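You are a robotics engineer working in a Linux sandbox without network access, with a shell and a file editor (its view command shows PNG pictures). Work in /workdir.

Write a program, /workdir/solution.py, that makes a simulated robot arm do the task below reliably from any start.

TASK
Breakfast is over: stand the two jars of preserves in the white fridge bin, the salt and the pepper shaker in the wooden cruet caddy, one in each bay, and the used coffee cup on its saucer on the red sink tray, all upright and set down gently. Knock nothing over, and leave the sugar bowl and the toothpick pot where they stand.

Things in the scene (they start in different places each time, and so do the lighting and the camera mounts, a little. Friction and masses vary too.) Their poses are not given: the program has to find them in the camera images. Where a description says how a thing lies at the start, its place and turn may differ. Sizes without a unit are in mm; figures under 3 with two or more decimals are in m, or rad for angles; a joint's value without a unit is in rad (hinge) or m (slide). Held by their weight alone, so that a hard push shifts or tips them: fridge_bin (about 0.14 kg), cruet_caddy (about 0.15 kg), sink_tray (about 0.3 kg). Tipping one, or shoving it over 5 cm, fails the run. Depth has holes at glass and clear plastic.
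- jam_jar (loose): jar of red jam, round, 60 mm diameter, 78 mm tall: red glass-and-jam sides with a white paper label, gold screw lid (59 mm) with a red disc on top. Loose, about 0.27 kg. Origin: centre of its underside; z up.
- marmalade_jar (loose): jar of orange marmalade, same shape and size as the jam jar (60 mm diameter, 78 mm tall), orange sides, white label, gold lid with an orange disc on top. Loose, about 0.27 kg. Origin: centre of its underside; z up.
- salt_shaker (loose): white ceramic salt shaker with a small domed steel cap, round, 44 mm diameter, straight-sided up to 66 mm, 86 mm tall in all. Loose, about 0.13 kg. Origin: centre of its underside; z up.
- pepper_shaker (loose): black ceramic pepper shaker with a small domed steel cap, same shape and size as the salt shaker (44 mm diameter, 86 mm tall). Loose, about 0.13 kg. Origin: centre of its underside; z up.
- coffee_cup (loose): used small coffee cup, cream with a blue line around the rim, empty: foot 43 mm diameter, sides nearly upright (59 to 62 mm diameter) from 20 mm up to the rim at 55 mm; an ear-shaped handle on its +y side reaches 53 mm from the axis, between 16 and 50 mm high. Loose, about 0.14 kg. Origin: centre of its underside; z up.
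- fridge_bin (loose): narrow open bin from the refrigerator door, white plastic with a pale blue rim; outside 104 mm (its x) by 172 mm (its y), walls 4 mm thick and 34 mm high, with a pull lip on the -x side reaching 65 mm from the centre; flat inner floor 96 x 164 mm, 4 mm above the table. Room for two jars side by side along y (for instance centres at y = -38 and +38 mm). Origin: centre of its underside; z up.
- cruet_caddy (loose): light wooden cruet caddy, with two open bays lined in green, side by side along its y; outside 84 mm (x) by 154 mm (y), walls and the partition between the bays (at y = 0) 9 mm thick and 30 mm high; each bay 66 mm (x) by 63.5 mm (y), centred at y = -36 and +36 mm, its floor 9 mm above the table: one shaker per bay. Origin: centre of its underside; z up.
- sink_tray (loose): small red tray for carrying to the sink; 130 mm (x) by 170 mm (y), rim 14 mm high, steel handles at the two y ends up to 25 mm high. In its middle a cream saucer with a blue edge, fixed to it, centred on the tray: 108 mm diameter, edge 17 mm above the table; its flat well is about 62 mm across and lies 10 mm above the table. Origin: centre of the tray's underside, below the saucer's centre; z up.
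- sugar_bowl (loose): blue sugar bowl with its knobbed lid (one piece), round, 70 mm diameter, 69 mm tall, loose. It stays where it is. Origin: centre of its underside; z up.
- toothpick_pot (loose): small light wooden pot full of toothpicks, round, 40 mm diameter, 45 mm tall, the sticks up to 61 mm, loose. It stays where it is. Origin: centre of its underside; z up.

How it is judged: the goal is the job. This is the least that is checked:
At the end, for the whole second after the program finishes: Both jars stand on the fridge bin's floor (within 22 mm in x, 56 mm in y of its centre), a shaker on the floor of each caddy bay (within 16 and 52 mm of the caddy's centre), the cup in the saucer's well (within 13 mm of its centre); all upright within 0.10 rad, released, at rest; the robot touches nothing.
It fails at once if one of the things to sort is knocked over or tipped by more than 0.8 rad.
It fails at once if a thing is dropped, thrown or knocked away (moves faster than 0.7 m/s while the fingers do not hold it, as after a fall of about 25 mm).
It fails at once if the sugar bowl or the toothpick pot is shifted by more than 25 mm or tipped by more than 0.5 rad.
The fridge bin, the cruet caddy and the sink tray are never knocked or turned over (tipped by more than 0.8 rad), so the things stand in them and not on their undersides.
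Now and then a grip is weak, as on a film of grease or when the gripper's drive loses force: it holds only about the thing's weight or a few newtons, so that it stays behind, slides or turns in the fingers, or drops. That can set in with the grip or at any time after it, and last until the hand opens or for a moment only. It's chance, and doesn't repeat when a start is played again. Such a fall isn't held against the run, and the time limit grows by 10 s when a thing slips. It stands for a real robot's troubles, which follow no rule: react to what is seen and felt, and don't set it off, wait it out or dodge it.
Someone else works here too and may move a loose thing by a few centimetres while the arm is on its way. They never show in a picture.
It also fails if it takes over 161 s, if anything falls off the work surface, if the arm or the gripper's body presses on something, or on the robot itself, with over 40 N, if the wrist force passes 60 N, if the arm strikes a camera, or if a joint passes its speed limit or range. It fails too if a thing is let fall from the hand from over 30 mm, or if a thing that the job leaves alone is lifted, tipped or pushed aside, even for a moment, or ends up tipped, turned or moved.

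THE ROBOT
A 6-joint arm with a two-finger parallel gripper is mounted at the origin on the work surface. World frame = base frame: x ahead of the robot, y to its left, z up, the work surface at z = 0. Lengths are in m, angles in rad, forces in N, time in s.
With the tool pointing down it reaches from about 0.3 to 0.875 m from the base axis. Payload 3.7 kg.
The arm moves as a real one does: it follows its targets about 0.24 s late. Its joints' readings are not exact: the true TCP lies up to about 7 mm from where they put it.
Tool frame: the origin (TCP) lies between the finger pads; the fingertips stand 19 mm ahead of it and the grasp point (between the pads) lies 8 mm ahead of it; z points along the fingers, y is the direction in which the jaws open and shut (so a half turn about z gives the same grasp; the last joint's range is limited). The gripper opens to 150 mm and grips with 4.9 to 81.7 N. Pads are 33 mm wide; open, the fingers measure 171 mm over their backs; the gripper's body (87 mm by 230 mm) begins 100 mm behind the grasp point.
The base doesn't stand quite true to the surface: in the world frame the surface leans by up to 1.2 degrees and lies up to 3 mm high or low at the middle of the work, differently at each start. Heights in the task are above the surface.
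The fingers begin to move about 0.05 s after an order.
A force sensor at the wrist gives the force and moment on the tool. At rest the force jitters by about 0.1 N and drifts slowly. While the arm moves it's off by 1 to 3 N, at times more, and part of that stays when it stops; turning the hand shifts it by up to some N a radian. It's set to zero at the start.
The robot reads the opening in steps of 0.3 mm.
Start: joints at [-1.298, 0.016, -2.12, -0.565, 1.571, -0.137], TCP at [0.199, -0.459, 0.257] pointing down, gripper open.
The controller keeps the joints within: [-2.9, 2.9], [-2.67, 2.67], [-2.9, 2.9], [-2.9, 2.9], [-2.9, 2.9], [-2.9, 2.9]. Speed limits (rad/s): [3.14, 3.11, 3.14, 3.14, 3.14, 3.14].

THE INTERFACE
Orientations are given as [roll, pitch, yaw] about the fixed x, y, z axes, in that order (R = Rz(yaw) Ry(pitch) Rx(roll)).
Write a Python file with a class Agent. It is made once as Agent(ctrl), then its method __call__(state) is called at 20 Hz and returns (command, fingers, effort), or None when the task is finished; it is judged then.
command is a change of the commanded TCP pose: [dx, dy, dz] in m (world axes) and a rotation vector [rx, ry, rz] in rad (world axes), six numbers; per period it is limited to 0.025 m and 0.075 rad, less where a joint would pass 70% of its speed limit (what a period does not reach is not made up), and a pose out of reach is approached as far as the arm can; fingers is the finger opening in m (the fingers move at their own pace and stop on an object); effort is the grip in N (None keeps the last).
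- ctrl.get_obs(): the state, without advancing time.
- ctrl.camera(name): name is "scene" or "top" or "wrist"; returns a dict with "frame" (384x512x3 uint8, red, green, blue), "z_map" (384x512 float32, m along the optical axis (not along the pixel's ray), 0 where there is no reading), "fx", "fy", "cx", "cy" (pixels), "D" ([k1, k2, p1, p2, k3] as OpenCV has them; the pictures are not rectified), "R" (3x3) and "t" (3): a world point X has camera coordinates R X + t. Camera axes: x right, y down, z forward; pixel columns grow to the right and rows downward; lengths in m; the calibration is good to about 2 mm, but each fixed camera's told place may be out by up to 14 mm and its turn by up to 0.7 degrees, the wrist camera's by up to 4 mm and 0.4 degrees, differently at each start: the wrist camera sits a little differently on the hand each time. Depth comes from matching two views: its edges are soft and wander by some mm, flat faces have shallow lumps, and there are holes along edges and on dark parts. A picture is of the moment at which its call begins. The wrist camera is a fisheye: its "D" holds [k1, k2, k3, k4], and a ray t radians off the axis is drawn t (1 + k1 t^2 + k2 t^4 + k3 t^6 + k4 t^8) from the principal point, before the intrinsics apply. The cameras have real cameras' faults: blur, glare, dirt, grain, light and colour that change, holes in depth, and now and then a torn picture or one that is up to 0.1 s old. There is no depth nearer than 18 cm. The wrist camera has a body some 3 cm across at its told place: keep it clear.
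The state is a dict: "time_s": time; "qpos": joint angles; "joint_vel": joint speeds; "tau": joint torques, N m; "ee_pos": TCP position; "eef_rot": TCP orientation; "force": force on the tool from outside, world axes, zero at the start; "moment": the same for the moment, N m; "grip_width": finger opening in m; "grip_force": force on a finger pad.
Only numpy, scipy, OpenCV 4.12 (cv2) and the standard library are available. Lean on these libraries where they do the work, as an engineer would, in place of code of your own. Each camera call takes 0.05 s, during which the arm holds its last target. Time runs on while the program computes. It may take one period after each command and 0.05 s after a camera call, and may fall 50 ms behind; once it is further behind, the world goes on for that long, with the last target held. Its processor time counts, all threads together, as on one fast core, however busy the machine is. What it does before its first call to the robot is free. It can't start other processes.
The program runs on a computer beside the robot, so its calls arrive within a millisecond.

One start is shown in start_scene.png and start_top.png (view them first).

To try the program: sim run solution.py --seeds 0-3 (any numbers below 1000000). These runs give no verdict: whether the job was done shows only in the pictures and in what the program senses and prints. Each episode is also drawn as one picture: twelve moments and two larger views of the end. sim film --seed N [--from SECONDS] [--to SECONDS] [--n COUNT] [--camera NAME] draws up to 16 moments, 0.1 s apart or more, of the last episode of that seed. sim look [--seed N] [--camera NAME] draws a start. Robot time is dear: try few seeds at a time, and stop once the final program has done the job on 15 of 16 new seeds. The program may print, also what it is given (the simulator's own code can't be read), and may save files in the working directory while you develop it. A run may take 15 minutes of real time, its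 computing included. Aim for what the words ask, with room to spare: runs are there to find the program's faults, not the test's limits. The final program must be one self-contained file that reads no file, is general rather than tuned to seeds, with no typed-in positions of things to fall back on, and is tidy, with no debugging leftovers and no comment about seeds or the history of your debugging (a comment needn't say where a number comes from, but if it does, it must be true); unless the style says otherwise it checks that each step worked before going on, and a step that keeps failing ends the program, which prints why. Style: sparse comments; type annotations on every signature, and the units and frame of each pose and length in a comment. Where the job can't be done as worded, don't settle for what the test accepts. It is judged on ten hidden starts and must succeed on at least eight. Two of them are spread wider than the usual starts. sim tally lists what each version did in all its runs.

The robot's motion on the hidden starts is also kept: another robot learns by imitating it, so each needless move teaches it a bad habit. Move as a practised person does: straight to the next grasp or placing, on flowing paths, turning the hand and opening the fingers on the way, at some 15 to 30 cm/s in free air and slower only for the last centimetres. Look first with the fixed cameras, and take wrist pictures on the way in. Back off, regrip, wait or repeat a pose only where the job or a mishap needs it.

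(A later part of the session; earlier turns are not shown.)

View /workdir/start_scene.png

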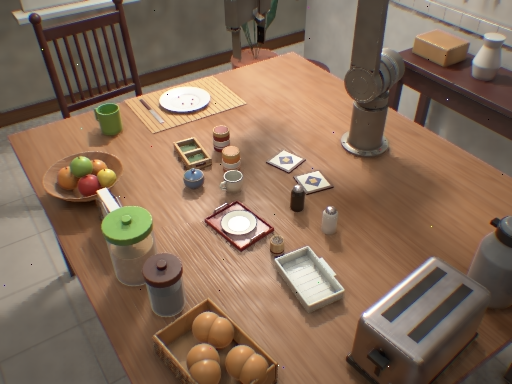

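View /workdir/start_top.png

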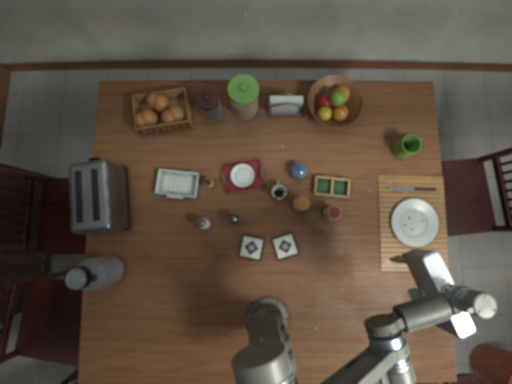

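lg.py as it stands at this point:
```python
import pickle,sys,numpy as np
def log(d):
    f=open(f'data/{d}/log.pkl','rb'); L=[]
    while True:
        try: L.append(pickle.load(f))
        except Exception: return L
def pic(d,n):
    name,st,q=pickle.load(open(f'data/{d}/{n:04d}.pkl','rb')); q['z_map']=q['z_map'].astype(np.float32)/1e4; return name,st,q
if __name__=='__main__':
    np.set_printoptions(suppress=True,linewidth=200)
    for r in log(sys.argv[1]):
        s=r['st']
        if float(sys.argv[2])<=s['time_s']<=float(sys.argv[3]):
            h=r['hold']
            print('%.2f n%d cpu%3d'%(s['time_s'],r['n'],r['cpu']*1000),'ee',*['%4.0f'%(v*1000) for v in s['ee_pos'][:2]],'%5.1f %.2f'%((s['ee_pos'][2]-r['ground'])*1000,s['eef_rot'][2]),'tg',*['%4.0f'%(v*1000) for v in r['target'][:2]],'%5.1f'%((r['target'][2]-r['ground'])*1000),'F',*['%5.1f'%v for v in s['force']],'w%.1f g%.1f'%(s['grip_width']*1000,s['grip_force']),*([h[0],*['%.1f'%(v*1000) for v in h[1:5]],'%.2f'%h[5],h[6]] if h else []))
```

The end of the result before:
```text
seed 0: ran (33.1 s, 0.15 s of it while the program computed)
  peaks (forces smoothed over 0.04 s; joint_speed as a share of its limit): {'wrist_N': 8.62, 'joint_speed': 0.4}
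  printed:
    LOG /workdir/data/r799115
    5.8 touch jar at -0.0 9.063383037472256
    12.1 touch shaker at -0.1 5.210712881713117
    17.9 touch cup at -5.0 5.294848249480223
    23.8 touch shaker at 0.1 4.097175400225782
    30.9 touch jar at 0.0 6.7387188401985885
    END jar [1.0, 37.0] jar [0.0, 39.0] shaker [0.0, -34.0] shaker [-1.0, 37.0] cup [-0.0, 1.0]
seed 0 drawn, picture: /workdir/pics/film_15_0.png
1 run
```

View /workdir/pics/film_15_0.png

```bash
cd /workdir; python3 lg.py r799115 0 19
```

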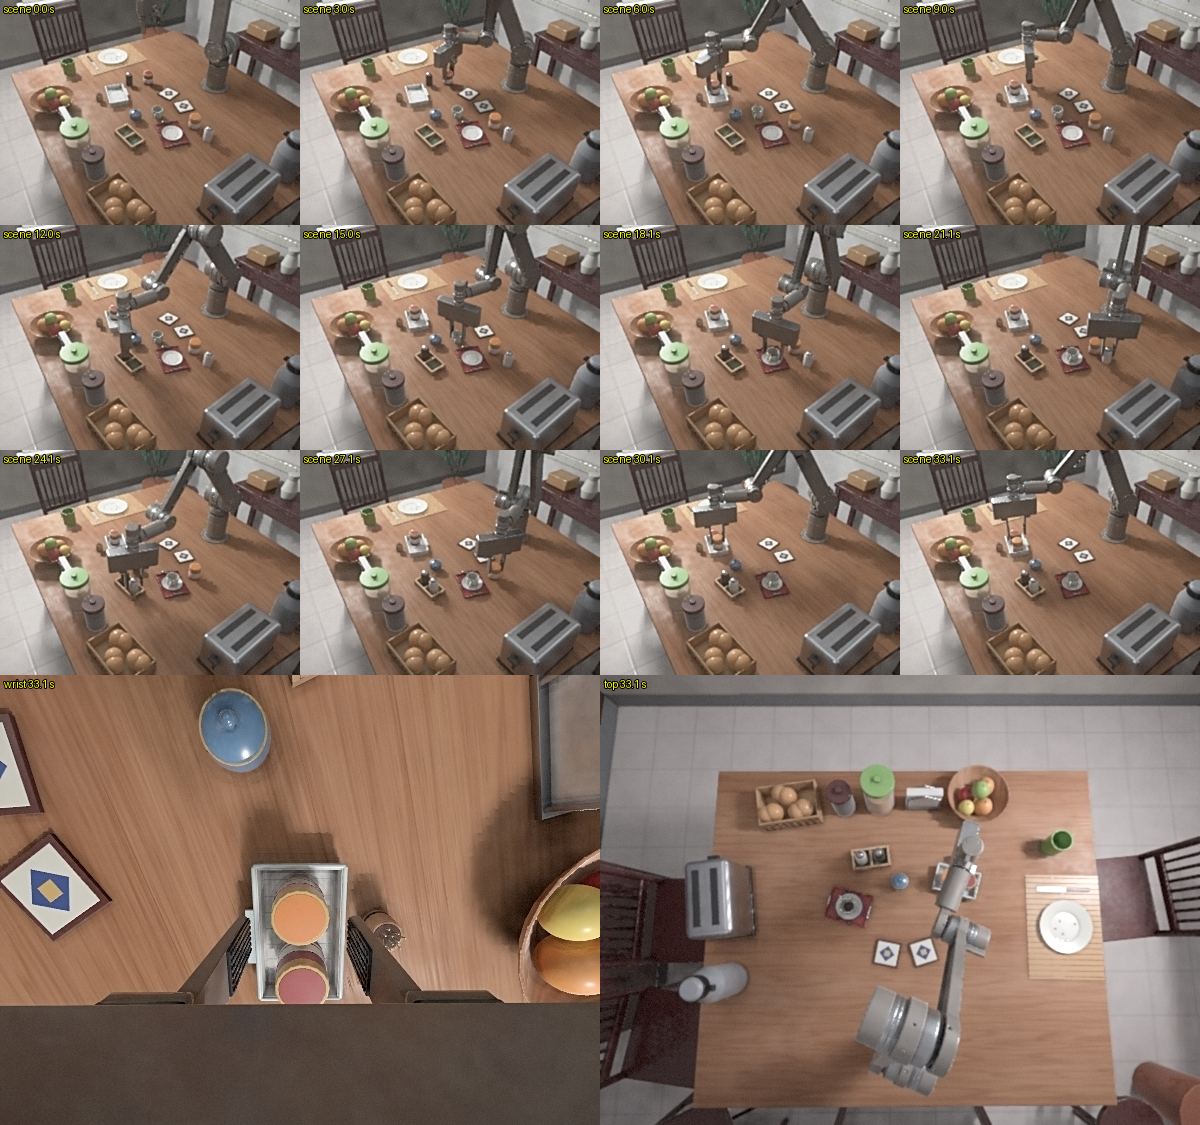

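```text
0.00 n4 cpu990 ee  199 -458 257.1 -1.16 tg  205 -451 251.9 F   0.0   0.0   0.0 w149.9 g0.0
0.40 n5 cpu 78 ee  199 -458 259.7 -1.16 tg  215 -434 243.9 F   0.1   0.1   0.0 w149.9 g0.0
0.50 n5 cpu  0 ee  200 -458 259.3 -1.16 tg  221 -425 238.0 F  -0.3  -0.4   0.7 w139.2 g0.0
0.55 n5 cpu  0 ee  202 -456 257.9 -1.16 tg  227 -416 232.1 F  -1.0  -0.8  -0.3 w130.8 g0.0
0.60 n6 cpu 71 ee  205 -452 254.9 -1.17 tg  238 -398 220.4 F  -1.6  -1.2   0.8 w122.2 g0.0
0.70 n6 cpu  1 ee  213 -438 245.4 -1.17 tg  243 -390 214.5 F  -1.1   0.2  -0.0 w104.6 g0.0
0.75 n6 cpu  0 ee  218 -431 240.5 -1.17 tg  249 -381 208.7 F  -2.6  -1.5   0.9 w96.8 g0.0
0.80 n7 cpu 71 ee  223 -424 235.5 -1.17 tg  261 -363 197.1 F  -1.1  -0.1  -0.5 w93.6 g0.0
0.90 n7 cpu  1 ee  234 -406 224.1 -1.17 tg  266 -354 191.3 F  -0.6  -0.5  -0.7 w92.1 g0.0
0.95 n7 cpu  0 ee  239 -398 218.5 -1.17 tg  272 -345 185.5 F  -1.1  -1.4  -1.4 w92.1 g0.0
1.00 n8 cpu 87 ee  245 -390 213.7 -1.17 tg  283 -327 174.3 F   0.2  -0.0  -0.8 w92.1 g0.0
1.10 n8 cpu  0 ee  257 -372 202.5 -1.17 tg  289 -318 168.5 F   0.6   0.5  -0.6 w92.1 g0.0
1.15 n8 cpu  1 ee  262 -363 196.8 -1.17 tg  295 -309 162.7 F   0.3   0.1  -0.2 w92.1 g0.0
1.20 n9 cpu 87 ee  268 -355 191.7 -1.17 tg  306 -291 151.7 F   1.0   1.0  -0.3 w92.1 g0.0
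1.30 n9 cpu  0 ee  279 -336 179.8 -1.17 tg  312 -282 146.0 F  -1.2   0.2  -0.7 w92.1 g0.0
1.35 n9 cpu  1 ee  285 -327 174.1 -1.17 tg  318 -273 141.0 F  -1.1   1.2  -2.2 w92.1 g0.0
1.40 n10 cpu 61 ee  290 -319 168.8 -1.18 tg  330 -253 133.7 F  -0.1   1.5  -0.5 w92.1 g0.0
1.50 n10 cpu  0 ee  302 -300 157.1 -1.18 tg  335 -245 131.6 F   1.0   1.8  -0.4 w92.1 g0.0
1.55 n10 cpu  0 ee  307 -291 151.7 -1.18 tg  338 -240 129.1 F  -0.7   0.8  -0.0 w92.1 g0.0
1.60 n11 cpu 78 ee  313 -282 147.4 -1.18 tg  343 -237 123.0 F  -0.1   1.0   0.5 w92.1 g0.0
1.70 n11 cpu  2 ee  325 -264 139.3 -1.18 tg  344 -236 120.9 F   0.6   0.9  -0.5 w92.1 g0.0
1.75 n11 cpu  0 ee  329 -257 136.2 -1.18 tg  345 -236 119.3 F   0.2   1.7  -0.6 w92.1 g0.0
1.80 n12 cpu 87 ee  333 -251 133.9 -1.18 tg  346 -235 105.8 F  -0.5   1.3  -0.3 w92.1 g0.0
1.90 n12 cpu  0 ee  339 -243 128.1 -1.18 tg  346 -235  97.8 F   0.8   0.5  -0.3 w92.1 g0.0
1.95 n12 cpu  0 ee  341 -241 125.5 -1.18 tg  346 -235  89.8 F   1.1   0.5  -0.1 w92.1 g0.0
2.00 n13 cpu 75 ee  343 -240 122.9 -1.18 tg  346 -235  77.4 F   0.4  -0.0   1.2 w92.1 g0.0
2.10 n13 cpu  0 ee  346 -238 111.4 -1.18 tg  347 -235  73.5 F   0.0   0.2   1.0 w92.1 g0.0
2.15 n13 cpu  1 ee  346 -237 104.7 -1.18 tg  347 -235  70.4 F  -0.7   1.1  -0.8 w92.1 g0.0
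2.20 n14 cpu 68 ee  346 -237  98.5 -1.18 tg  347 -235  65.5 F  -1.0  -0.4   0.4 w92.1 g0.0
2.30 n14 cpu  0 ee  347 -236  85.8 -1.18 tg  347 -235  64.0 F   0.0   1.1   0.2 w92.1 g0.0
2.35 n14 cpu  0 ee  346 -236  80.7 -1.18 tg  347 -235  63.1 F   0.1   0.3  -0.9 w92.1 g0.0
2.40 n15 cpu 71 ee  346 -235  76.7 -1.18 tg  346 -235  61.7 F   0.0   0.0  -0.8 w92.1 g0.0
2.50 n15 cpu  0 ee  347 -235  70.3 -1.18 tg  346 -235  61.7 F  -0.4  -0.0  -0.5 w92.1 g0.0
2.55 n15 cpu  0 ee  347 -235  68.1 -1.18 tg  346 -235  61.7 F  -0.1   0.1  -0.4 w92.1 g0.0
2.60 n15 cpu  0 ee  347 -235  66.5 -1.18 tg  346 -235  61.7 F  -0.1  -0.3  -0.2 w92.1 g0.0
2.65 n15 cpu  0 ee  347 -235  65.3 -1.18 tg  346 -235  61.7 F   0.4   0.1  -0.2 w92.1 g0.0
2.70 n15 cpu  0 ee  347 -235  64.4 -1.18 tg  346 -235  61.7 F   0.0   0.5  -0.5 w92.1 g0.0
2.75 n15 cpu  0 ee  347 -235  63.8 -1.18 tg  346 -235  61.7 F   0.0   0.4  -0.5 w88.2 g0.0
2.80 n15 cpu  0 ee  347 -235  63.4 -1.18 tg  346 -235  61.7 F   0.3   0.1  -0.4 w81.1 g0.0
2.85 n15 cpu  0 ee  347 -235  63.1 -1.18 tg  346 -235  61.7 F  -0.0  -0.2   0.0 w72.7 g0.0
2.90 n15 cpu  0 ee  347 -235  62.9 -1.18 tg  346 -235  61.7 F   0.2  -0.1  -0.0 w64.1 g0.0
2.95 n15 cpu  0 ee  347 -236  62.8 -1.18 tg  346 -235  61.7 F  -1.3   1.9   4.5 w59.0 g30.0
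3.00 n15 cpu  0 ee  347 -236  62.8 -1.18 tg  346 -235  61.7 F  -2.5   1.9   6.9 w59.0 g30.0
3.05 n15 cpu  0 ee  347 -236  62.8 -1.18 tg  346 -235  64.5 F  -2.7   2.3   7.5 w59.0 g30.0 jar -0.4 -0.0 62.8 0.0 0.00 0
3.10 n16 cpu103 ee  347 -236  62.8 -1.18 tg  346 -235  79.6 F  -2.8   2.7   7.9 w59.0 g30.0 jar -0.3 -0.0 62.8 -0.7 -0.01 0
3.20 n16 cpu  0 ee  347 -235  62.8 -1.18 tg  346 -235  84.4 F   1.4  -1.4   0.6 w59.0 g30.0 jar -0.3 -0.0 62.8 -0.7 -0.01 0
3.25 n16 cpu  3 ee  346 -235  62.9 -1.18 tg  349 -235  90.2 F   0.7  -0.6  -2.5 w59.0 g30.0 jar -0.3 -0.0 62.8 -0.7 -0.01 0
3.30 n17 cpu105 ee  345 -234  64.1 -1.18 tg  364 -236 105.8 F  -0.2   0.1  -4.5 w59.0 g30.0 jar -0.5 0.1 62.8 -0.5 -0.01 0
3.40 n17 cpu  0 ee  345 -234  73.3 -1.18 tg  372 -236 114.4 F  -0.8  -0.6  -2.0 w59.0 g30.0 jar -0.5 0.1 62.8 -0.5 -0.01 0
3.45 n17 cpu  2 ee  346 -235  78.6 -1.18 tg  381 -236 123.0 F  -1.3  -0.3  -1.6 w59.0 g30.0 jar -0.5 0.1 62.8 -0.5 -0.01 0
3.50 n18 cpu112 ee  349 -235  83.7 -1.18 tg  396 -237 141.3 F  -0.6   0.8  -4.5 w59.0 g30.0 jar -0.3 -0.0 62.8 -0.5 -0.01 0
3.60 n18 cpu  0 ee  360 -236  97.9 -1.18 tg  401 -237 151.3 F  -0.8   0.6  -4.2 w59.0 g30.0 jar -0.3 -0.0 62.8 -0.5 -0.01 0
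3.65 n18 cpu  0 ee  367 -237 105.6 -1.18 tg  407 -237 160.4 F  -1.0  -0.6  -3.2 w59.0 g30.0 jar -0.3 -0.0 62.8 -0.5 -0.01 0
3.70 n19 cpu130 ee  374 -237 113.0 -1.18 tg  427 -237 172.7 F  -0.5  -0.6  -2.8 w59.0 g30.0 jar -0.3 -0.1 62.8 -0.6 -0.02 0
3.80 n19 cpu  0 ee  388 -238 131.0 -1.18 tg  438 -238 176.3 F   1.3  -0.6  -1.5 w59.0 g30.0 jar -0.3 -0.1 62.8 -0.6 -0.02 0
3.85 n19 cpu  0 ee  395 -238 140.0 -1.18 tg  450 -238 178.0 F   0.9  -0.4  -1.6 w59.0 g30.0 jar -0.3 -0.1 62.8 -0.6 -0.02 0
3.90 n20 cpu196 ee  402 -238 148.0 -1.18 tg  474 -238 180.4 F  -0.6  -0.5  -3.9 w59.0 g30.0 jar -0.2 -0.3 62.8 -0.6 -0.02 0
4.00 n20 cpu  2 ee  421 -239 162.2 -1.18 tg  486 -238 180.7 F  -0.6   0.7  -2.7 w59.0 g30.0 jar -0.2 -0.3 62.8 -0.6 -0.02 0
4.05 n20 cpu  1 ee  431 -239 167.8 -1.18 tg  498 -239 180.9 F  -0.3  -0.3  -1.2 w59.0 g30.0 jar -0.2 -0.3 62.8 -0.6 -0.02 0
4.10 n21 cpu113 ee  441 -239 172.1 -1.18 tg  522 -239 179.4 F  -0.2  -0.6  -1.9 w59.0 g30.0 jar -0.2 -0.1 62.8 -0.6 -0.02 0
4.20 n21 cpu  0 ee  464 -240 177.3 -1.18 tg  533 -239 176.0 F   2.0  -1.3  -1.0 w59.0 g30.0 jar -0.2 -0.1 62.8 -0.6 -0.02 0
4.25 n21 cpu  0 ee  475 -240 178.7 -1.18 tg  543 -239 170.1 F  -0.5  -1.3  -1.2 w59.0 g30.0 jar -0.2 -0.1 62.8 -0.6 -0.02 0
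4.30 n22 cpu104 ee  486 -240 179.5 -1.18 tg  559 -240 152.7 F  -0.2  -0.3  -1.3 w59.0 g30.0 jar -0.3 -0.6 62.8 -0.6 -0.02 0
4.40 n22 cpu  0 ee  510 -241 178.3 -1.18 tg  565 -240 143.6 F  -0.2   0.6  -1.8 w59.0 g30.0 jar -0.3 -0.6 62.8 -0.6 -0.02 0
4.45 n22 cpu  0 ee  520 -241 176.1 -1.18 tg  568 -240 135.7 F   1.1   0.9  -2.3 w59.0 g30.0 jar -0.3 -0.6 62.8 -0.6 -0.02 0
4.50 n23 cpu110 ee  530 -241 172.2 -1.18 tg  572 -240 120.1 F   0.3   0.4  -2.4 w59.0 g30.0 jar -0.5 -0.1 62.8 -0.7 -0.00 0
4.60 n23 cpu  1 ee  547 -241 158.5 -1.18 tg  572 -240 112.1 F   2.1   0.6  -2.7 w59.0 g30.0 jar -0.5 -0.1 62.8 -0.7 -0.00 0
4.65 n23 cpu  0 ee  553 -240 151.0 -1.18 tg  573 -240 104.1 F   1.3   0.2  -3.1 w59.0 g30.0 jar -0.5 -0.1 62.8 -0.7 -0.00 0
4.70 n24 cpu 98 ee  558 -240 143.8 -1.18 tg  574 -241  88.6 F   0.1  -1.3  -1.9 w59.0 g30.0 jar -0.5 -0.7 62.8 -0.6 -0.01 0
4.80 n24 cpu  0 ee  565 -240 127.4 -1.18 tg  574 -241  83.4 F   0.2  -0.7  -3.7 w59.0 g30.0 jar -0.5 -0.7 62.8 -0.6 -0.01 0
4.85 n24 cpu  0 ee  567 -240 119.6 -1.18 tg  574 -241  79.7 F   0.0  -0.5  -3.6 w59.0 g30.0 jar -0.5 -0.7 62.8 -0.6 -0.01 0
4.90 n25 cpu113 ee  569 -241 112.6 -1.18 tg  574 -241  73.8 F   1.1  -0.7  -1.8 w59.0 g30.0 jar -0.4 -0.6 62.8 -0.6 -0.01 0
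5.00 n25 cpu  0 ee  572 -241  97.9 -1.18 tg  574 -241  72.0 F   1.3  -0.8  -3.0 w59.0 g30.0 jar -0.4 -0.6 62.8 -0.6 -0.01 0
5.05 n25 cpu  0 ee  572 -241  91.7 -1.18 tg  574 -241  70.6 F  -0.1  -0.3  -3.6 w59.0 g30.0 jar -0.4 -0.6 62.8 -0.6 -0.01 0
5.10 n26 cpu 60 ee  573 -241  86.9 -1.18 tg  574 -241  68.8 F  -1.0   0.3  -4.1 w59.0 g30.0 jar -0.2 -0.4 62.8 -0.4 -0.02 0
5.20 n26 cpu  0 ee  573 -242  79.4 -1.18 tg  574 -241  68.4 F   0.1  -0.9  -3.6 w59.0 g30.0 jar -0.2 -0.4 62.8 -0.4 -0.02 0
5.25 n26 cpu  0 ee  574 -242  76.8 -1.18 tg  574 -241  68.0 F   0.0  -1.1  -2.5 w59.0 g30.0 jar -0.2 -0.4 62.8 -0.4 -0.02 0
5.30 n26 cpu  0 ee  574 -242  74.8 -1.18 tg  574 -241  67.6 F   0.5  -0.2  -3.1 w59.0 g30.0 jar -0.2 -0.4 62.8 -0.4 -0.02 0
5.35 n26 cpu  0 ee  574 -242  73.2 -1.18 tg  574 -241  67.2 F   0.2   0.3  -2.2 w59.0 g30.0 jar -0.2 -0.4 62.8 -0.4 -0.02 0
5.40 n26 cpu  1 ee  574 -242  71.9 -1.18 tg  574 -241  66.8 F  -0.4   0.7  -3.3 w59.0 g30.0 jar -0.2 -0.4 62.8 -0.4 -0.02 0
5.45 n26 cpu  1 ee  574 -242  70.9 -1.18 tg  574 -241  66.4 F  -0.1   0.0  -2.4 w59.0 g30.0 jar -0.2 -0.4 62.8 -0.4 -0.02 0
5.50 n26 cpu  0 ee  574 -242  70.0 -1.18 tg  574 -241  66.0 F  -0.4  -0.2  -2.7 w59.0 g30.0 jar -0.2 -0.4 62.8 -0.4 -0.02 0
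5.55 n26 cpu  0 ee  574 -242  69.3 -1.18 tg  574 -241  65.6 F   0.1   0.1  -2.0 w59.0 g30.0 jar -0.2 -0.4 62.8 -0.4 -0.02 0
5.60 n26 cpu  0 ee  574 -242  68.7 -1.18 tg  574 -241  65.2 F  -0.1  -0.0  -2.5 w59.0 g30.0 jar -0.2 -0.4 62.8 -0.4 -0.02 0
5.65 n26 cpu  0 ee  574 -242  68.1 -1.18 tg  574 -241  64.8 F  -0.3   0.2  -2.3 w59.0 g30.0 jar -0.2 -0.4 62.8 -0.4 -0.02 0
5.70 n26 cpu  0 ee  574 -242  67.5 -1.18 tg  574 -241  64.4 F  -0.1   0.0  -2.3 w59.0 g30.0 jar -0.2 -0.4 62.8 -0.4 -0.02 0
5.75 n26 cpu  0 ee  574 -242  67.0 -1.18 tg  574 -241  64.0 F   0.2  -0.2  -2.4 w59.0 g30.0 jar -0.2 -0.4 62.8 -0.4 -0.02 0
5.80 n26 cpu  0 ee  574 -242  66.8 -1.18 tg  574 -241  64.0 F  -2.3   1.5   5.7 w59.0 g30.0
5.85 n26 cpu  0 ee  574 -242  66.7 -1.18 tg  574 -241  64.0 F  -2.6   1.4   5.9 w59.0 g30.0
5.90 n26 cpu  0 ee  575 -242  66.4 -1.18 tg  574 -241  64.0 F   0.4  -0.3   0.6 w62.6 g0.0
5.95 n26 cpu  2 ee  574 -242  65.8 -1.18 tg  574 -241  66.8 F   0.6   0.0   0.3 w69.7 g0.0
6.00 n27 cpu 47 ee  574 -242  65.3 -1.18 tg  574 -241  83.3 F   0.5   0.3   0.3 w76.9 g0.0
6.10 n27 cpu  0 ee  574 -242  65.0 -1.18 tg  574 -241  93.3 F   0.0   0.4   0.1 w80.5 g0.0
6.15 n27 cpu  0 ee  574 -241  65.2 -1.18 tg  574 -241 103.3 F   0.2  -0.0  -0.4 w80.8 g0.0
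6.20 n28 cpu 69 ee  573 -241  66.9 -1.18 tg  574 -241 122.9 F  -0.4   0.1  -1.2 w81.1 g0.0
6.30 n28 cpu  0 ee  573 -241  79.2 -1.18 tg  572 -242 131.1 F  -1.3  -1.4  -0.0 w81.1 g0.0
6.35 n28 cpu  0 ee  573 -241  87.2 -1.18 tg  568 -243 137.3 F  -0.4  -0.5   0.7 w81.1 g0.0
6.40 n29 cpu 65 ee  573 -241  95.5 -1.18 tg  555 -248 140.2 F  -0.2   0.1  -1.5 w77.5 g0.0
6.50 n29 cpu  0 ee  573 -241 113.7 -1.16 tg  548 -250 139.9 F  -1.6  -0.3  -0.2 w73.6 g0.0
6.55 n29 cpu  0 ee  572 -242 121.8 -1.15 tg  541 -253 139.6 F  -0.8  -1.0   0.3 w73.3 g0.0
6.60 n30 cpu 56 ee  570 -243 128.4 -1.13 tg  527 -258 139.0 F   0.1  -0.4   0.4 w73.3 g0.0
6.70 n30 cpu  0 ee  560 -247 136.0 -1.06 tg  520 -260 138.8 F   1.8  -0.4   1.8 w73.3 g0.0
6.75 n30 cpu  0 ee  554 -249 137.6 -1.02 tg  512 -263 138.6 F   0.5  -0.4   0.9 w73.0 g0.0
6.80 n31 cpu 69 ee  547 -251 138.3 -0.98 tg  498 -268 138.3 F  -0.5  -0.5  -0.3 w73.0 g0.0
6.90 n31 cpu  0 ee  533 -255 138.7 -0.88 tg  491 -270 138.2 F  -1.9  -0.1   2.2 w73.0 g0.0
6.95 n31 cpu  0 ee  527 -258 138.8 -0.84 tg  483 -273 138.2 F  -0.8   0.4   0.8 w73.0 g0.0
7.00 n32 cpu 81 ee  520 -260 138.8 -0.79 tg  467 -278 137.2 F  -0.4   0.3   0.8 w72.7 g0.0
7.10 n32 cpu  0 ee  505 -265 138.5 -0.69 tg  462 -280 135.5 F  -0.9   0.3   1.2 w72.7 g0.0
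7.15 n32 cpu  0 ee  498 -268 138.4 -0.64 tg  458 -282 131.7 F   0.1   1.7   1.9 w72.4 g0.0
7.20 n33 cpu 99 ee  491 -270 138.0 -0.59 tg  457 -282 116.1 F  -1.8  -0.2   0.6 w72.4 g0.0
7.30 n33 cpu  0 ee  477 -275 136.5 -0.52 tg  457 -282 108.1 F  -2.2  -0.3  -0.3 w72.1 g0.0
7.35 n33 cpu  0 ee  471 -277 134.9 -0.49 tg  457 -282 100.1 F  -1.2  -0.4   1.6 w72.1 g0.0
7.40 n34 cpu100 ee  468 -279 132.1 -0.47 tg  458 -282  83.8 F  -2.4   0.2   2.3 w71.8 g0.0
7.50 n34 cpu  0 ee  463 -281 121.3 -0.43 tg  458 -282  77.8 F  -2.1  -0.1   0.4 w71.8 g0.0
7.55 n34 cpu  0 ee  461 -281 114.8 -0.42 tg  458 -282  73.1 F  -1.0   0.2  -0.2 w71.5 g0.0
7.60 n35 cpu 88 ee  461 -282 107.8 -0.42 tg  456 -282  65.3 F  -1.8   0.1  -0.3 w71.2 g0.0
7.70 n35 cpu  0 ee  460 -282  92.9 -0.40 tg  456 -282  63.1 F  -1.9   0.3  -1.3 w71.2 g0.0
7.75 n35 cpu  0 ee  459 -281  86.5 -0.40 tg  456 -282  61.2 F  -2.8   0.2   0.0 w72.1 g0.0
7.80 n36 cpu 85 ee  459 -282  81.1 -0.40 tg  456 -283  58.5 F  -1.2   0.6  -0.0 w72.7 g0.0
7.90 n36 cpu  0 ee  458 -282  72.1 -0.40 tg  456 -283  58.5 F  -1.7   0.7   0.3 w72.7 g0.0
7.95 n36 cpu  0 ee  457 -282  68.8 -0.39 tg  456 -283  58.5 F  -2.0   0.1   0.0 w72.7 g0.0
8.00 n36 cpu  0 ee  457 -282  66.2 -0.39 tg  456 -283  58.5 F  -2.2  -0.5  -0.2 w72.4 g0.0
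8.05 n36 cpu  0 ee  457 -282  64.1 -0.39 tg  456 -283  58.5 F  -1.8   0.2  -0.7 w72.4 g0.0
8.10 n36 cpu  0 ee  457 -282  62.5 -0.39 tg  456 -283  58.5 F  -1.5  -0.0   0.2 w72.4 g0.0
8.15 n36 cpu  0 ee  456 -282  61.4 -0.39 tg  456 -283  58.5 F  -2.1  -0.4  -0.1 w72.4 g0.0
8.20 n36 cpu  0 ee  456 -283  60.7 -0.39 tg  456 -283  58.5 F  -1.9  -0.1  -0.0 w72.4 g0.0
8.25 n36 cpu  0 ee  456 -283  60.3 -0.39 tg  456 -283  58.5 F  -1.6  -0.5   0.2 w68.5 g0.0
8.30 n36 cpu  0 ee  456 -283  60.0 -0.39 tg  456 -283  58.5 F  -1.4  -0.4  -0.0 w61.7 g0.0
8.35 n36 cpu  0 ee  456 -283  59.7 -0.39 tg  456 -283  58.5 F  -2.0  -0.6   0.5 w53.3 g0.0
8.40 n36 cpu  0 ee  456 -283  59.5 -0.39 tg  456 -283  58.5 F  -1.5  -0.3   0.2 w44.7 g0.2
8.45 n36 cpu  0 ee  456 -283  59.6 -0.39 tg  456 -283  58.5 F  -2.5   0.3   2.7 w43.5 g30.0
8.50 n36 cpu  0 ee  456 -283  59.6 -0.39 tg  456 -283  58.5 F  -3.1   1.0   4.6 w43.5 g30.0
8.55 n36 cpu  0 ee  456 -283  59.5 -0.39 tg  456 -283  61.2 F  -3.4   0.9   5.2 w43.5 g30.0 shaker -0.7 0.0 59.6 0.0 0.00 0
8.60 n37 cpu110 ee  456 -283  59.5 -0.39 tg  456 -283  76.4 F  -3.7   1.3   6.6 w43.5 g30.0 shaker -0.6 -0.2 59.6 -0.0 -0.00 0
8.70 n37 cpu  0 ee  456 -283  59.5 -0.39 tg  456 -283  81.2 F  -2.2  -0.1   2.6 w43.5 g30.0 shaker -0.6 -0.2 59.6 -0.0 -0.00 0
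8.75 n37 cpu  2 ee  456 -283  59.5 -0.39 tg  457 -280  87.0 F  -0.6  -0.3  -1.7 w43.5 g29.9 shaker -0.6 -0.2 59.6 -0.0 -0.00 0
8.80 n38 cpu132 ee  454 -281  60.5 -0.39 tg  465 -267 102.7 F  -1.6   0.2  -3.3 w43.5 g29.9 shaker -0.6 -0.4 59.6 0.2 -0.01 0
8.90 n38 cpu  0 ee  455 -282  69.9 -0.39 tg  470 -259 110.2 F  -1.7  -1.2  -1.6 w43.5 g29.9 shaker -0.6 -0.4 59.6 0.2 -0.01 0
8.95 n38 cpu  0 ee  456 -281  75.4 -0.39 tg  474 -251 117.6 F  -3.8  -2.5  -2.1 w43.5 g29.9 shaker -0.6 -0.4 59.6 0.2 -0.01 0
9.00 n39 cpu109 ee  457 -279  80.8 -0.40 tg  484 -235 131.5 F  -2.5  -2.3  -1.0 w43.5 g29.9 shaker -0.6 -0.2 59.6 0.1 -0.01 0
9.10 n39 cpu  0 ee  463 -270  94.9 -0.40 tg  490 -225 136.0 F  -2.6  -0.6  -1.1 w43.5 g29.9 shaker -0.6 -0.2 59.6 0.1 -0.01 0
9.15 n39 cpu  1 ee  467 -264 101.8 -0.39 tg  496 -215 138.8 F  -1.1  -1.3  -0.7 w43.5 g29.9 shaker -0.6 -0.2 59.6 0.1 -0.01 0
9.20 n40 cpu125 ee  471 -258 108.3 -0.40 tg  507 -195 142.9 F  -1.8  -2.2  -2.4 w43.5 g29.9 shaker -0.6 -0.2 59.6 0.1 -0.00 0
9.30 n40 cpu  1 ee  481 -242 121.8 -0.40 tg  514 -184 143.7 F  -1.7  -0.5  -1.7 w43.5 g29.9 shaker -0.6 -0.2 59.6 0.1 -0.00 0
9.35 n40 cpu  0 ee  486 -234 127.1 -0.39 tg  520 -174 144.2 F  -1.4  -1.1  -0.9 w43.5 g29.9 shaker -0.6 -0.2 59.6 0.1 -0.00 0
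< truncated lines 146-165 >
... F   0.7  -0.7   0.8 w43.5 g29.9 shaker -0.4 -0.4 59.6 0.4 -0.02 0
10.75 n47 cpu  2 ee  653   51 140.4 -0.39 tg  680  102 119.7 F  -1.9  -2.2   0.5 w43.5 g29.9 shaker -0.4 -0.4 59.6 0.4 -0.02 0
10.80 n48 cpu130 ee  658   61 138.0 -0.39 tg  681  105 104.5 F  -3.5  -2.5  -0.6 w43.5 g29.9 shaker -0.6 -0.3 59.6 0.2 -0.01 0
10.90 n48 cpu  0 ee  668   78 131.2 -0.39 tg  682  105  96.9 F   0.0  -0.5  -1.7 w43.5 g29.9 shaker -0.6 -0.3 59.6 0.2 -0.01 0
10.95 n48 cpu  0 ee  671   85 127.6 -0.39 tg  682  106  90.8 F  -0.3  -0.5  -0.9 w43.5 g29.9 shaker -0.6 -0.3 59.6 0.2 -0.01 0
11.00 n49 cpu 90 ee  675   91 123.4 -0.39 tg  682  106  81.4 F  -0.9   0.0  -1.1 w43.5 g29.9 shaker -0.5 -0.3 59.6 0.3 0.00 0
11.10 n49 cpu  0 ee  678   98 110.6 -0.39 tg  682  106  78.4 F  -1.2  -1.0  -2.0 w43.5 g29.9 shaker -0.5 -0.3 59.6 0.3 0.00 0
11.15 n49 cpu  0 ee  679  100 104.0 -0.39 tg  682  106  76.0 F  -2.6   0.2  -2.2 w43.5 g29.9 shaker -0.5 -0.3 59.6 0.3 0.00 0
11.20 n50 cpu137 ee  680  102  98.4 -0.39 tg  682  106  72.5 F  -2.8   1.0  -2.3 w43.5 g29.9 shaker -0.4 -0.4 59.6 0.5 -0.01 0
11.30 n50 cpu  0 ee  681  104  88.5 -0.39 tg  682  106  71.5 F  -2.1  -1.0  -1.2 w43.5 g29.9 shaker -0.4 -0.4 59.6 0.5 -0.01 0
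11.35 n50 cpu  0 ee  682  104  84.6 -0.39 tg  682  106  70.9 F  -2.1  -0.5  -1.5 w43.5 g29.9 shaker -0.4 -0.4 59.6 0.5 -0.01 0
11.40 n51 cpu 90 ee  682  105  81.6 -0.39 tg  682  106  70.2 F  -1.5  -0.7  -1.9 w43.5 g29.9 shaker -0.4 -0.4 59.6 0.5 -0.02 0
11.50 n51 cpu  0 ee  682  105  76.7 -0.39 tg  682  106  69.8 F  -1.7  -0.4  -3.0 w43.5 g29.9 shaker -0.4 -0.4 59.6 0.5 -0.02 0
11.55 n51 cpu  0 ee  682  105  75.0 -0.39 tg  682  106  69.4 F  -1.7  -0.2  -1.6 w43.5 g29.9 shaker -0.4 -0.4 59.6 0.5 -0.02 0
11.60 n51 cpu  0 ee  682  106  73.8 -0.39 tg  682  106  69.0 F  -1.9  -0.2  -1.4 w43.5 g29.9 shaker -0.4 -0.4 59.6 0.5 -0.02 0
11.65 n51 cpu  0 ee  682  106  72.9 -0.39 tg  682  106  68.6 F  -1.5  -0.2  -0.9 w43.5 g29.9 shaker -0.4 -0.4 59.6 0.5 -0.02 0
11.70 n51 cpu  0 ee  682  106  72.2 -0.39 tg  682  106  68.2 F  -1.8  -0.6  -1.2 w43.5 g29.9 shaker -0.4 -0.4 59.6 0.5 -0.02 0
11.75 n51 cpu  0 ee  682  106  71.5 -0.39 tg  682  106  67.8 F  -1.4  -0.8  -1.2 w43.5 g29.9 shaker -0.4 -0.4 59.6 0.5 -0.02 0
11.80 n51 cpu  0 ee  682  106  70.9 -0.39 tg  682  106  67.4 F  -1.6  -0.2  -1.1 w43.5 g29.9 shaker -0.4 -0.4 59.6 0.5 -0.02 0
11.85 n51 cpu  0 ee  682  106  70.3 -0.39 tg  682  106  67.0 F  -1.8  -0.5  -1.1 w43.5 g29.9 shaker -0.4 -0.4 59.6 0.5 -0.02 0
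11.90 n51 cpu  0 ee  682  106  69.7 -0.39 tg  682  106  66.6 F  -1.3  -0.4  -1.5 w43.5 g29.9 shaker -0.4 -0.4 59.6 0.5 -0.02 0
11.95 n51 cpu  0 ee  682  106  69.2 -0.39 tg  682  106  66.2 F  -1.0  -0.5  -1.6 w43.5 g29.9 shaker -0.4 -0.4 59.6 0.5 -0.02 0
12.00 n51 cpu  0 ee  682  106  68.7 -0.39 tg  682  106  65.8 F  -1.4  -0.4  -1.5 w43.5 g29.9 shaker -0.4 -0.4 59.6 0.5 -0.02 0
12.05 n51 cpu  1 ee  682  106  68.4 -0.39 tg  682  106  65.8 F  -3.3  -0.3   3.8 w43.5 g29.9
12.10 n51 cpu  0 ee  683  106  68.4 -0.39 tg  682  106  65.8 F  -3.3  -0.5   4.6 w43.5 g29.9
12.15 n51 cpu  0 ee  683  106  68.0 -0.39 tg  682  106  65.8 F  -1.0  -0.3   0.2 w47.4 g0.0
12.20 n51 cpu  3 ee  682  106  67.4 -0.39 tg  682  106  68.6 F  -1.4  -0.5   0.4 w54.2 g0.0
12.25 n52 cpu 78 ee  682  106  66.9 -0.39 tg  682  106  85.1 F  -1.5   0.2  -0.0 w61.4 g0.0
12.35 n52 cpu  1 ee  682  106  66.6 -0.39 tg  682  106  95.1 F  -1.5  -0.1  -0.1 w65.0 g0.0
12.40 n52 cpu  1 ee  682  106  66.7 -0.39 tg  682  106 105.1 F  -1.8   0.1  -0.8 w65.3 g0.0
12.45 n53 cpu113 ee  681  106  68.4 -0.39 tg  682  106 125.2 F  -3.0  -0.0  -0.8 w65.6 g0.0
12.55 n53 cpu  1 ee  681  106  80.9 -0.39 tg  679  106 134.3 F  -2.2   1.1   0.6 w65.6 g0.0
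12.60 n53 cpu  0 ee  682  106  89.3 -0.39 tg  675  105 142.0 F  -1.0   1.2   0.7 w65.6 g0.0
12.65 n54 cpu109 ee  682  106  97.9 -0.39 tg  657  102 149.4 F  -1.4   0.1   0.1 w69.4 g0.0
12.75 n54 cpu  1 ee  681  106 117.0 -0.38 tg  647  101 150.8 F  -3.1  -1.0   1.5 w84.6 g0.0
12.80 n54 cpu  0 ee  679  106 125.7 -0.37 tg  636   99 150.5 F  -1.7   0.2   0.4 w89.4 g0.0
12.85 n55 cpu 90 ee  676  106 133.3 -0.34 tg  613   96 149.8 F  -1.5  -0.0   1.0 w91.2 g0.0
12.95 n55 cpu  0 ee  662  104 143.6 -0.27 tg  602   94 149.5 F  -2.0  -1.5   2.0 w92.1 g0.0
13.00 n55 cpu  0 ee  654  103 146.3 -0.23 tg  591   92 149.2 F  -1.1  -2.0   0.4 w92.1 g0.0
13.05 n56 cpu 83 ee  645  101 148.1 -0.19 tg  567   88 144.8 F  -1.1  -1.5   0.9 w92.1 g0.0
13.15 n56 cpu  0 ee  623   98 149.5 -0.09 tg  556   87 140.8 F  -1.5  -1.8  -0.0 w92.1 g0.0
13.20 n56 cpu  0 ee  613   96 149.6 -0.05 tg  545   85 137.0 F  -2.3  -0.5   1.1 w92.1 g0.0
13.25 n57 cpu 76 ee  603   95 149.2 -0.00 tg  522   81 129.4 F  -1.2  -0.2   0.7 w92.1 g0.0
13.35 n57 cpu  1 ee  579   91 145.4 0.10 tg  511   80 126.2 F  -1.2  -1.4   0.6 w92.1 g0.0
13.40 n57 cpu  0 ee  568   89 142.8 0.15 tg  501   78 120.5 F  -1.1  -1.1  -0.3 w89.7 g0.0
13.45 n58 cpu 81 ee  558   87 140.2 0.20 tg  482   71 111.8 F  -2.1   0.6   2.7 w88.5 g0.0
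13.55 n58 cpu  0 ee  534   84 132.8 0.29 tg  475   69 107.7 F  -3.9  -0.2   0.2 w87.9 g0.0
13.60 n58 cpu  0 ee  524   82 128.9 0.33 tg  471   67 103.9 F  -3.1  -0.6  -2.0 w90.9 g0.0
13.65 n59 cpu 80 ee  514   80 124.8 0.37 tg  468   66  87.6 F  -3.6  -1.5  -0.2 w92.1 g0.0
13.75 n59 cpu  0 ee  495   75 115.8 0.43 tg  468   66  79.6 F  -4.0  -1.3   0.3 w93.0 g0.0
13.80 n59 cpu  0 ee  487   73 111.8 0.45 tg  467   66  71.6 F  -4.7  -3.8   1.4 w92.7 g0.0
13.85 n60 cpu128 ee  483   71 107.7 0.47 tg  467   66  58.2 F  -4.1  -2.0   1.4 w92.7 g0.0
13.95 n60 cpu  0 ee  476   69  94.7 0.49 tg  466   66  54.1 F  -4.6  -2.5   0.7 w92.7 g0.0
14.00 n60 cpu  0 ee  473   68  87.6 0.50 tg  466   66  50.9 F  -3.8  -1.2   1.5 w92.7 g0.0
14.05 n61 cpu 73 ee  472   68  80.8 0.51 tg  466   66  45.7 F  -3.4  -1.2   0.3 w92.7 g0.0
14.15 n61 cpu  0 ee  469   67  67.6 0.52 tg  466   66  44.2 F  -3.0  -0.4  -0.5 w92.7 g0.0
14.20 n61 cpu  0 ee  468   67  62.3 0.52 tg  466   66  43.2 F  -2.9  -1.6  -0.3 w92.4 g0.0
14.25 n62 cpu120 ee  468   67  58.2 0.52 tg  466   66  41.8 F  -2.5  -2.3  -0.4 w92.4 g0.0
14.35 n62 cpu  0 ee  468   67  51.6 0.52 tg  466   66  41.8 F  -2.5  -1.9  -0.3 w92.4 g0.0
14.40 n62 cpu  0 ee  467   67  49.2 0.52 tg  466   66  41.8 F  -2.3  -2.7  -0.4 w92.7 g0.0
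14.45 n62 cpu  0 ee  467   66  47.4 0.52 tg  466   66  41.8 F  -2.7  -1.8  -0.4 w93.0 g0.0
14.50 n62 cpu  0 ee  467   66  45.9 0.52 tg  466   66  41.8 F  -2.4  -1.5   0.2 w93.0 g0.0
14.55 n62 cpu  0 ee  467   66  44.8 0.52 tg  466   66  41.8 F  -2.5  -1.9  -0.1 w93.0 g0.0
14.60 n62 cpu  0 ee  467   66  44.1 0.52 tg  466   66  41.8 F  -2.7  -1.7   0.1 w93.0 g0.0
14.65 n62 cpu  0 ee  467   66  43.6 0.52 tg  466   66  41.8 F  -2.8  -2.2   0.1 w89.1 g0.0
14.70 n62 cpu  0 ee  467   66  43.2 0.52 tg  466   66  41.8 F  -2.6  -2.0  -0.0 w81.9 g0.0
14.75 n62 cpu  0 ee  467   65  43.0 0.52 tg  466   66  41.8 F  -2.8  -2.1   0.1 w73.9 g0.0
14.80 n62 cpu  0 ee  467   65  42.8 0.52 tg  466   66  41.8 F  -2.7  -2.0   0.1 w65.3 g0.0
14.85 n62 cpu  0 ee  467   65  42.7 0.52 tg  466   66  41.8 F  -3.8  -2.0   3.2 w60.8 g29.9
14.90 n62 cpu  0 ee  467   65  42.7 0.52 tg  466   66  41.8 F  -4.0  -2.0   3.8 w60.5 g29.9
14.95 n62 cpu  0 ee  467   65  42.7 0.52 tg  466   66  44.5 F  -4.2  -2.0   4.7 w60.5 g29.9 cup -0.5 0.0 42.7 0.0 0.00 0
15.00 n63 cpu106 ee  467   65  42.5 0.52 tg  466   66  59.5 F  -4.5  -2.0   5.8 w60.5 g29.9 cup -0.1 0.1 42.7 -0.7 -0.04 0
15.10 n63 cpu  0 ee  467   65  42.5 0.52 tg  466   66  64.4 F  -1.6  -1.6   1.6 w60.5 g29.9 cup -0.1 0.1 42.7 -0.7 -0.04 0
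15.15 n63 cpu  2 ee  466   65  42.6 0.52 tg  466   66  72.0 F  -3.0  -1.3  -1.8 w60.5 g30.0 cup -0.1 0.1 42.7 -0.7 -0.04 0
15.20 n64 cpu156 ee  464   65  43.9 0.52 tg  466   68  89.7 F  -3.0  -2.3  -2.8 w60.5 g30.0 cup -0.1 0.0 42.7 -0.5 -0.05 0
15.30 n64 cpu  0 ee  464   65  53.5 0.52 tg  467   71  97.2 F  -3.4  -1.9  -1.6 w60.5 g30.0 cup -0.1 0.0 42.7 -0.5 -0.05 0
15.35 n64 cpu  0 ee  465   65  59.2 0.52 tg  467   77 103.1 F  -1.9  -2.7  -2.1 w60.5 g30.0 cup -0.1 0.0 42.7 -0.5 -0.05 0
15.40 n65 cpu153 ee  465   66  65.0 0.52 tg  468   95 107.2 F  -2.6  -2.7  -0.9 w60.5 g30.0 cup 0.0 0.0 42.7 -0.6 -0.04 0
15.50 n65 cpu  0 ee  466   68  80.3 0.52 tg  469  107 107.0 F  -2.3  -2.7   0.4 w60.5 g30.0 cup 0.0 0.0 42.7 -0.6 -0.04 0
15.55 n65 cpu  1 ee  467   71  87.2 0.52 tg  470  119 105.9 F  -2.9  -4.5  -0.8 w60.5 g30.0 cup 0.0 0.0 42.7 -0.6 -0.04 0
15.60 n66 cpu131 ee  468   76  92.6 0.52 tg  472  143 104.0 F  -1.7  -4.1  -0.1 w60.5 g30.0 cup -0.0 -0.0 42.7 -0.8 -0.04 0
15.70 n66 cpu  0 ee  469   91  99.8 0.52 tg  472  154 103.0 F  -2.4  -1.9  -0.3 w60.5 g30.0 cup -0.0 -0.0 42.7 -0.8 -0.04 0
15.75 n66 cpu  0 ee  470   99 101.5 0.52 tg  473  166 102.1 F  -1.1  -3.5  -0.6 w60.5 g30.0 cup -0.0 -0.0 42.7 -0.8 -0.04 0
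15.80 n67 cpu108 ee  470  109 102.4 0.52 tg  475  190 100.9 F  -2.3  -1.8  -0.6 w60.5 g30.0 cup 0.0 0.1 42.7 -0.1 -0.03 0
15.90 n67 cpu  0 ee  472  132 103.1 0.52 tg  476  200 100.7 F  -1.6  -1.0  -1.4 w60.5 g30.0 cup 0.0 0.1 42.7 -0.1 -0.03 0
15.95 n67 cpu  0 ee  473  142 102.8 0.52 tg  476  209  99.9 F  -2.3  -1.8  -1.3 w60.5 g30.0 cup 0.0 0.1 42.7 -0.1 -0.03 0
16.00 n68 cpu131 ee  473  153 102.5 0.52 tg  477  219  95.9 F  -3.0  -2.2   0.2 w60.5 g30.0 cup -0.2 0.1 42.7 -0.1 -0.02 0
16.10 n68 cpu  0 ee  475  176 101.6 0.52 tg  477  223  91.4 F  -1.5  -1.2  -1.1 w60.5 g30.0 cup -0.2 0.1 42.7 -0.1 -0.02 0
16.15 n68 cpu  0 ee  476  186 101.2 0.52 tg  477  225  85.0 F  -1.5  -1.4  -1.7 w60.5 g30.0 cup -0.2 0.1 42.7 -0.1 -0.02 0
16.20 n69 cpu111 ee  476  195 100.8 0.52 tg  477  225  71.5 F  -2.7  -2.3  -1.7 w60.5 g30.0 cup -0.1 0.1 42.7 0.1 -0.02 0
16.30 n69 cpu  0 ee  477  209  96.1 0.52 tg  477  225  67.4 F  -2.2  -2.2  -1.1 w60.5 g30.0 cup -0.1 0.1 42.7 0.1 -0.02 0
16.35 n69 cpu  0 ee  477  214  92.7 0.52 tg  477  225  64.0 F  -2.4  -2.1  -0.6 w60.5 g30.0 cup -0.1 0.1 42.7 0.1 -0.02 0
16.40 n70 cpu 97 ee  477  217  88.8 0.52 tg  477  225  59.0 F  -3.8  -2.2   0.3 w60.5 g30.0 cup -0.0 0.2 42.7 0.2 -0.02 0
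16.50 n70 cpu  0 ee  477  221  78.1 0.52 tg  477  225  57.3 F  -2.4  -1.5  -1.0 w60.5 g30.0 cup -0.0 0.2 42.7 0.2 -0.02 0
16.55 n70 cpu  0 ee  477  222  73.4 0.52 tg  477  225  56.2 F  -3.3  -1.6  -1.6 w60.5 g30.0 cup -0.0 0.2 42.7 0.2 -0.02 0
16.60 n71 cpu111 ee  477  223  69.6 0.52 tg  477  225  54.6 F  -3.1  -2.3  -1.2 w60.5 g30.0 cup -0.1 -0.0 42.7 0.2 -0.02 0
16.70 n71 cpu  0 ee  477  223  63.2 0.52 tg  477  225  54.2 F  -3.2  -1.4  -1.5 w60.5 g30.0 cup -0.1 -0.0 42.7 0.2 -0.02 0
16.75 n71 cpu  0 ee  477  224  60.9 0.52 tg  477  225  53.8 F  -2.9  -1.7  -1.1 w60.5 g30.0 cup -0.1 -0.0 42.7 0.2 -0.02 0
16.80 n71 cpu  0 ee  477  224  59.3 0.52 tg  477  225  53.4 F  -2.3  -1.7  -1.0 w60.5 g30.0 cup -0.1 -0.0 42.7 0.2 -0.02 0
16.85 n71 cpu  0 ee  477  224  58.0 0.52 tg  477  225  53.0 F  -2.4  -2.1  -0.9 w60.5 g30.0 cup -0.1 -0.0 42.7 0.2 -0.02 0
16.90 n71 cpu  0 ee  477  224  57.0 0.52 tg  477  225  52.6 F  -2.0  -1.8  -1.0 w60.5 g30.0 cup -0.1 -0.0 42.7 0.2 -0.02 0
16.95 n71 cpu  0 ee  477  224  56.1 0.52 tg  477  225  52.2 F  -2.5  -2.3  -1.1 w60.5 g30.0 cup -0.1 -0.0 42.7 0.2 -0.02 0
17.00 n71 cpu  0 ee  477  224  55.4 0.52 tg  477  225  51.8 F  -2.6  -2.1  -1.0 w60.5 g30.0 cup -0.1 -0.0 42.7 0.2 -0.02 0
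17.05 n71 cpu  1 ee  477  224  54.8 0.52 tg  477  225  51.4 F  -2.4  -2.4  -0.8 w60.5 g30.0 cup -0.1 -0.0 42.7 0.2 -0.02 0
17.10 n71 cpu  0 ee  477  224  54.2 0.52 tg  477  225  51.0 F  -2.3  -1.8  -0.6 w60.5 g30.0 cup -0.1 -0.0 42.7 0.2 -0.02 0
17.15 n71 cpu  0 ee  477  225  53.7 0.52 tg  477  225  50.6 F  -2.9  -1.8  -0.6 w60.5 g30.0 cup -0.1 -0.0 42.7 0.2 -0.02 0
17.20 n71 cpu  0 ee  477  225  53.2 0.52 tg  477  225  50.2 F  -2.5  -2.3  -1.0 w60.5 g30.0 cup -0.1 -0.0 42.7 0.2 -0.02 0
17.25 n71 cpu  0 ee  477  225  52.7 0.52 tg  477  225  49.8 F  -2.9  -2.0  -0.8 w60.5 g30.0 cup -0.1 -0.0 42.7 0.2 -0.02 0
17.30 n71 cpu  0 ee  477  225  52.2 0.52 tg  477  225  49.4 F  -3.0  -2.0  -1.0 w60.5 g30.0 cup -0.1 -0.0 42.7 0.2 -0.02 0
17.35 n71 cpu  0 ee  477  225  51.8 0.52 tg  477  225  49.0 F  -2.6  -2.1  -1.3 w60.5 g30.0 cup -0.1 -0.0 42.7 0.2 -0.02 0
17.40 n71 cpu  0 ee  477  225  51.3 0.52 tg  477  225  48.6 F  -2.9  -2.0  -1.0 w60.5 g30.0 cup -0.1 -0.0 42.7 0.2 -0.02 0
17.45 n71 cpu  0 ee  477  225  50.9 0.52 tg  477  225  48.2 F  -2.8  -2.0  -1.2 w60.5 g30.0 cup -0.1 -0.0 42.7 0.2 -0.02 0
17.50 n71 cpu  0 ee  477  225  50.4 0.52 tg  477  225  47.8 F  -2.8  -2.0  -1.1 w60.5 g30.0 cup -0.1 -0.0 42.7 0.2 -0.02 0
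17.55 n71 cpu  0 ee  477  225  50.0 0.52 tg  477  225  47.4 F  -2.6  -1.8  -1.5 w60.5 g30.0 cup -0.1 -0.0 42.7 0.2 -0.02 0
17.60 n71 cpu  0 ee  477  225  49.6 0.52 tg  477  225  47.0 F  -2.7  -2.0  -1.6 w60.5 g30.0 cup -0.1 -0.0 42.7 0.2 -0.02 0
17.65 n71 cpu  0 ee  477  225  49.2 0.52 tg  477  225  46.6 F  -2.7  -1.8  -1.4 w60.5 g30.0 cup -0.1 -0.0 42.7 0.2 -0.02 0
17.70 n71 cpu  0 ee  477  225  48.8 0.52 tg  477  225  46.2 F  -3.1  -2.0  -1.1 w60.5 g30.0 cup -0.1 -0.0 42.7 0.2 -0.02 0
17.75 n71 cpu  0 ee  477  225  48.4 0.52 tg  477  225  45.8 F  -2.8  -2.0  -1.2 w60.5 g30.0 cup -0.1 -0.0 42.7 0.2 -0.02 0
17.80 n71 cpu  0 ee  477  225  48.0 0.52 tg  477  225  45.4 F  -2.6  -1.8  -0.8 w60.5 g30.0 cup -0.1 -0.0 42.7 0.2 -0.02 0
17.85 n71 cpu  0 ee  477  225  47.7 0.52 tg  477  225  45.4 F  -3.8  -1.9   4.3 w60.5 g29.9
17.90 n71 cpu  0 ee  478  225  47.7 0.52 tg  477  225  45.4 F  -4.2  -2.1   6.1 w60.5 g29.9
17.95 n71 cpu  0 ee  478  225  47.2 0.52 tg  477  225  45.4 F  -2.5  -1.0   0.7 w64.4 g0.0
18.00 n71 cpu  5 ee  477  225  46.6 0.52 tg  477  225  48.2 F  -2.9  -1.6  -0.1 w71.5 g0.0
18.05 n72 cpu 74 ee  477  225  46.2 0.52 tg  477  225  64.8 F  -2.7  -2.0   0.2 w78.4 g0.0
18.15 n72 cpu  0 ee  477  225  46.1 0.52 tg  477  225  74.8 F  -2.8  -2.0  -0.2 w81.9 g0.0
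18.20 n72 cpu  1 ee  477  224  46.4 0.52 tg  477  225  84.8 F  -2.6  -2.5  -1.2 w82.2 g0.0
18.25 n73 cpu 97 ee  475  224  48.3 0.52 tg  477  225 104.8 F  -4.0  -2.9  -2.1 w82.5 g0.0
18.35 n73 cpu  1 ee  476  224  60.5 0.52 tg  475  226 114.1 F  -2.1  -1.9   1.0 w82.5 g0.0
18.40 n73 cpu  0 ee  476  224  68.1 0.52 tg  471  230 122.4 F  -2.3  -1.2   0.4 w82.5 g0.0
18.45 n74 cpu117 ee  476  224  75.9 0.52 tg  457  243 132.9 F  -3.5  -1.9  -0.6 w79.3 g0.0
18.55 n74 cpu  0 ee  476  226  94.7 0.54 tg  448  251 135.6 F  -3.8  -1.9   1.7 w76.3 g0.0
18.60 n74 cpu  1 ee  475  228 103.4 0.55 tg  440  259 136.1 F  -3.3  -1.3   0.4 w76.0 g0.0
18.65 n75 cpu 67 ee  472  231 110.7 0.57 tg  422  275 136.8 F  -2.5  -2.2  -1.2 w76.0 g0.0
18.75 n75 cpu  0 ee  461  241 123.7 0.63 tg  413  283 136.9 F  -2.4  -2.7   2.3 w76.0 g0.0
18.80 n75 cpu  0 ee  455  247 127.9 0.66 tg  404  291 137.0 F  -2.0  -0.8   1.7 w76.0 g0.0
18.85 n76 cpu 89 ee  448  254 130.6 0.69 tg  386  307 137.1 F  -3.0  -0.7  -0.3 w76.0 g0.0
18.95 n76 cpu  0 ee  430  269 133.7 0.76 tg  377  315 137.2 F  -2.9  -0.4  -0.5 w76.0 g0.0
19.00 n76 cpu  0 ee  422  277 134.5 0.79 tg  369  323 137.2 F  -2.8  -4.8  -0.5 w76.0 g0.0
```

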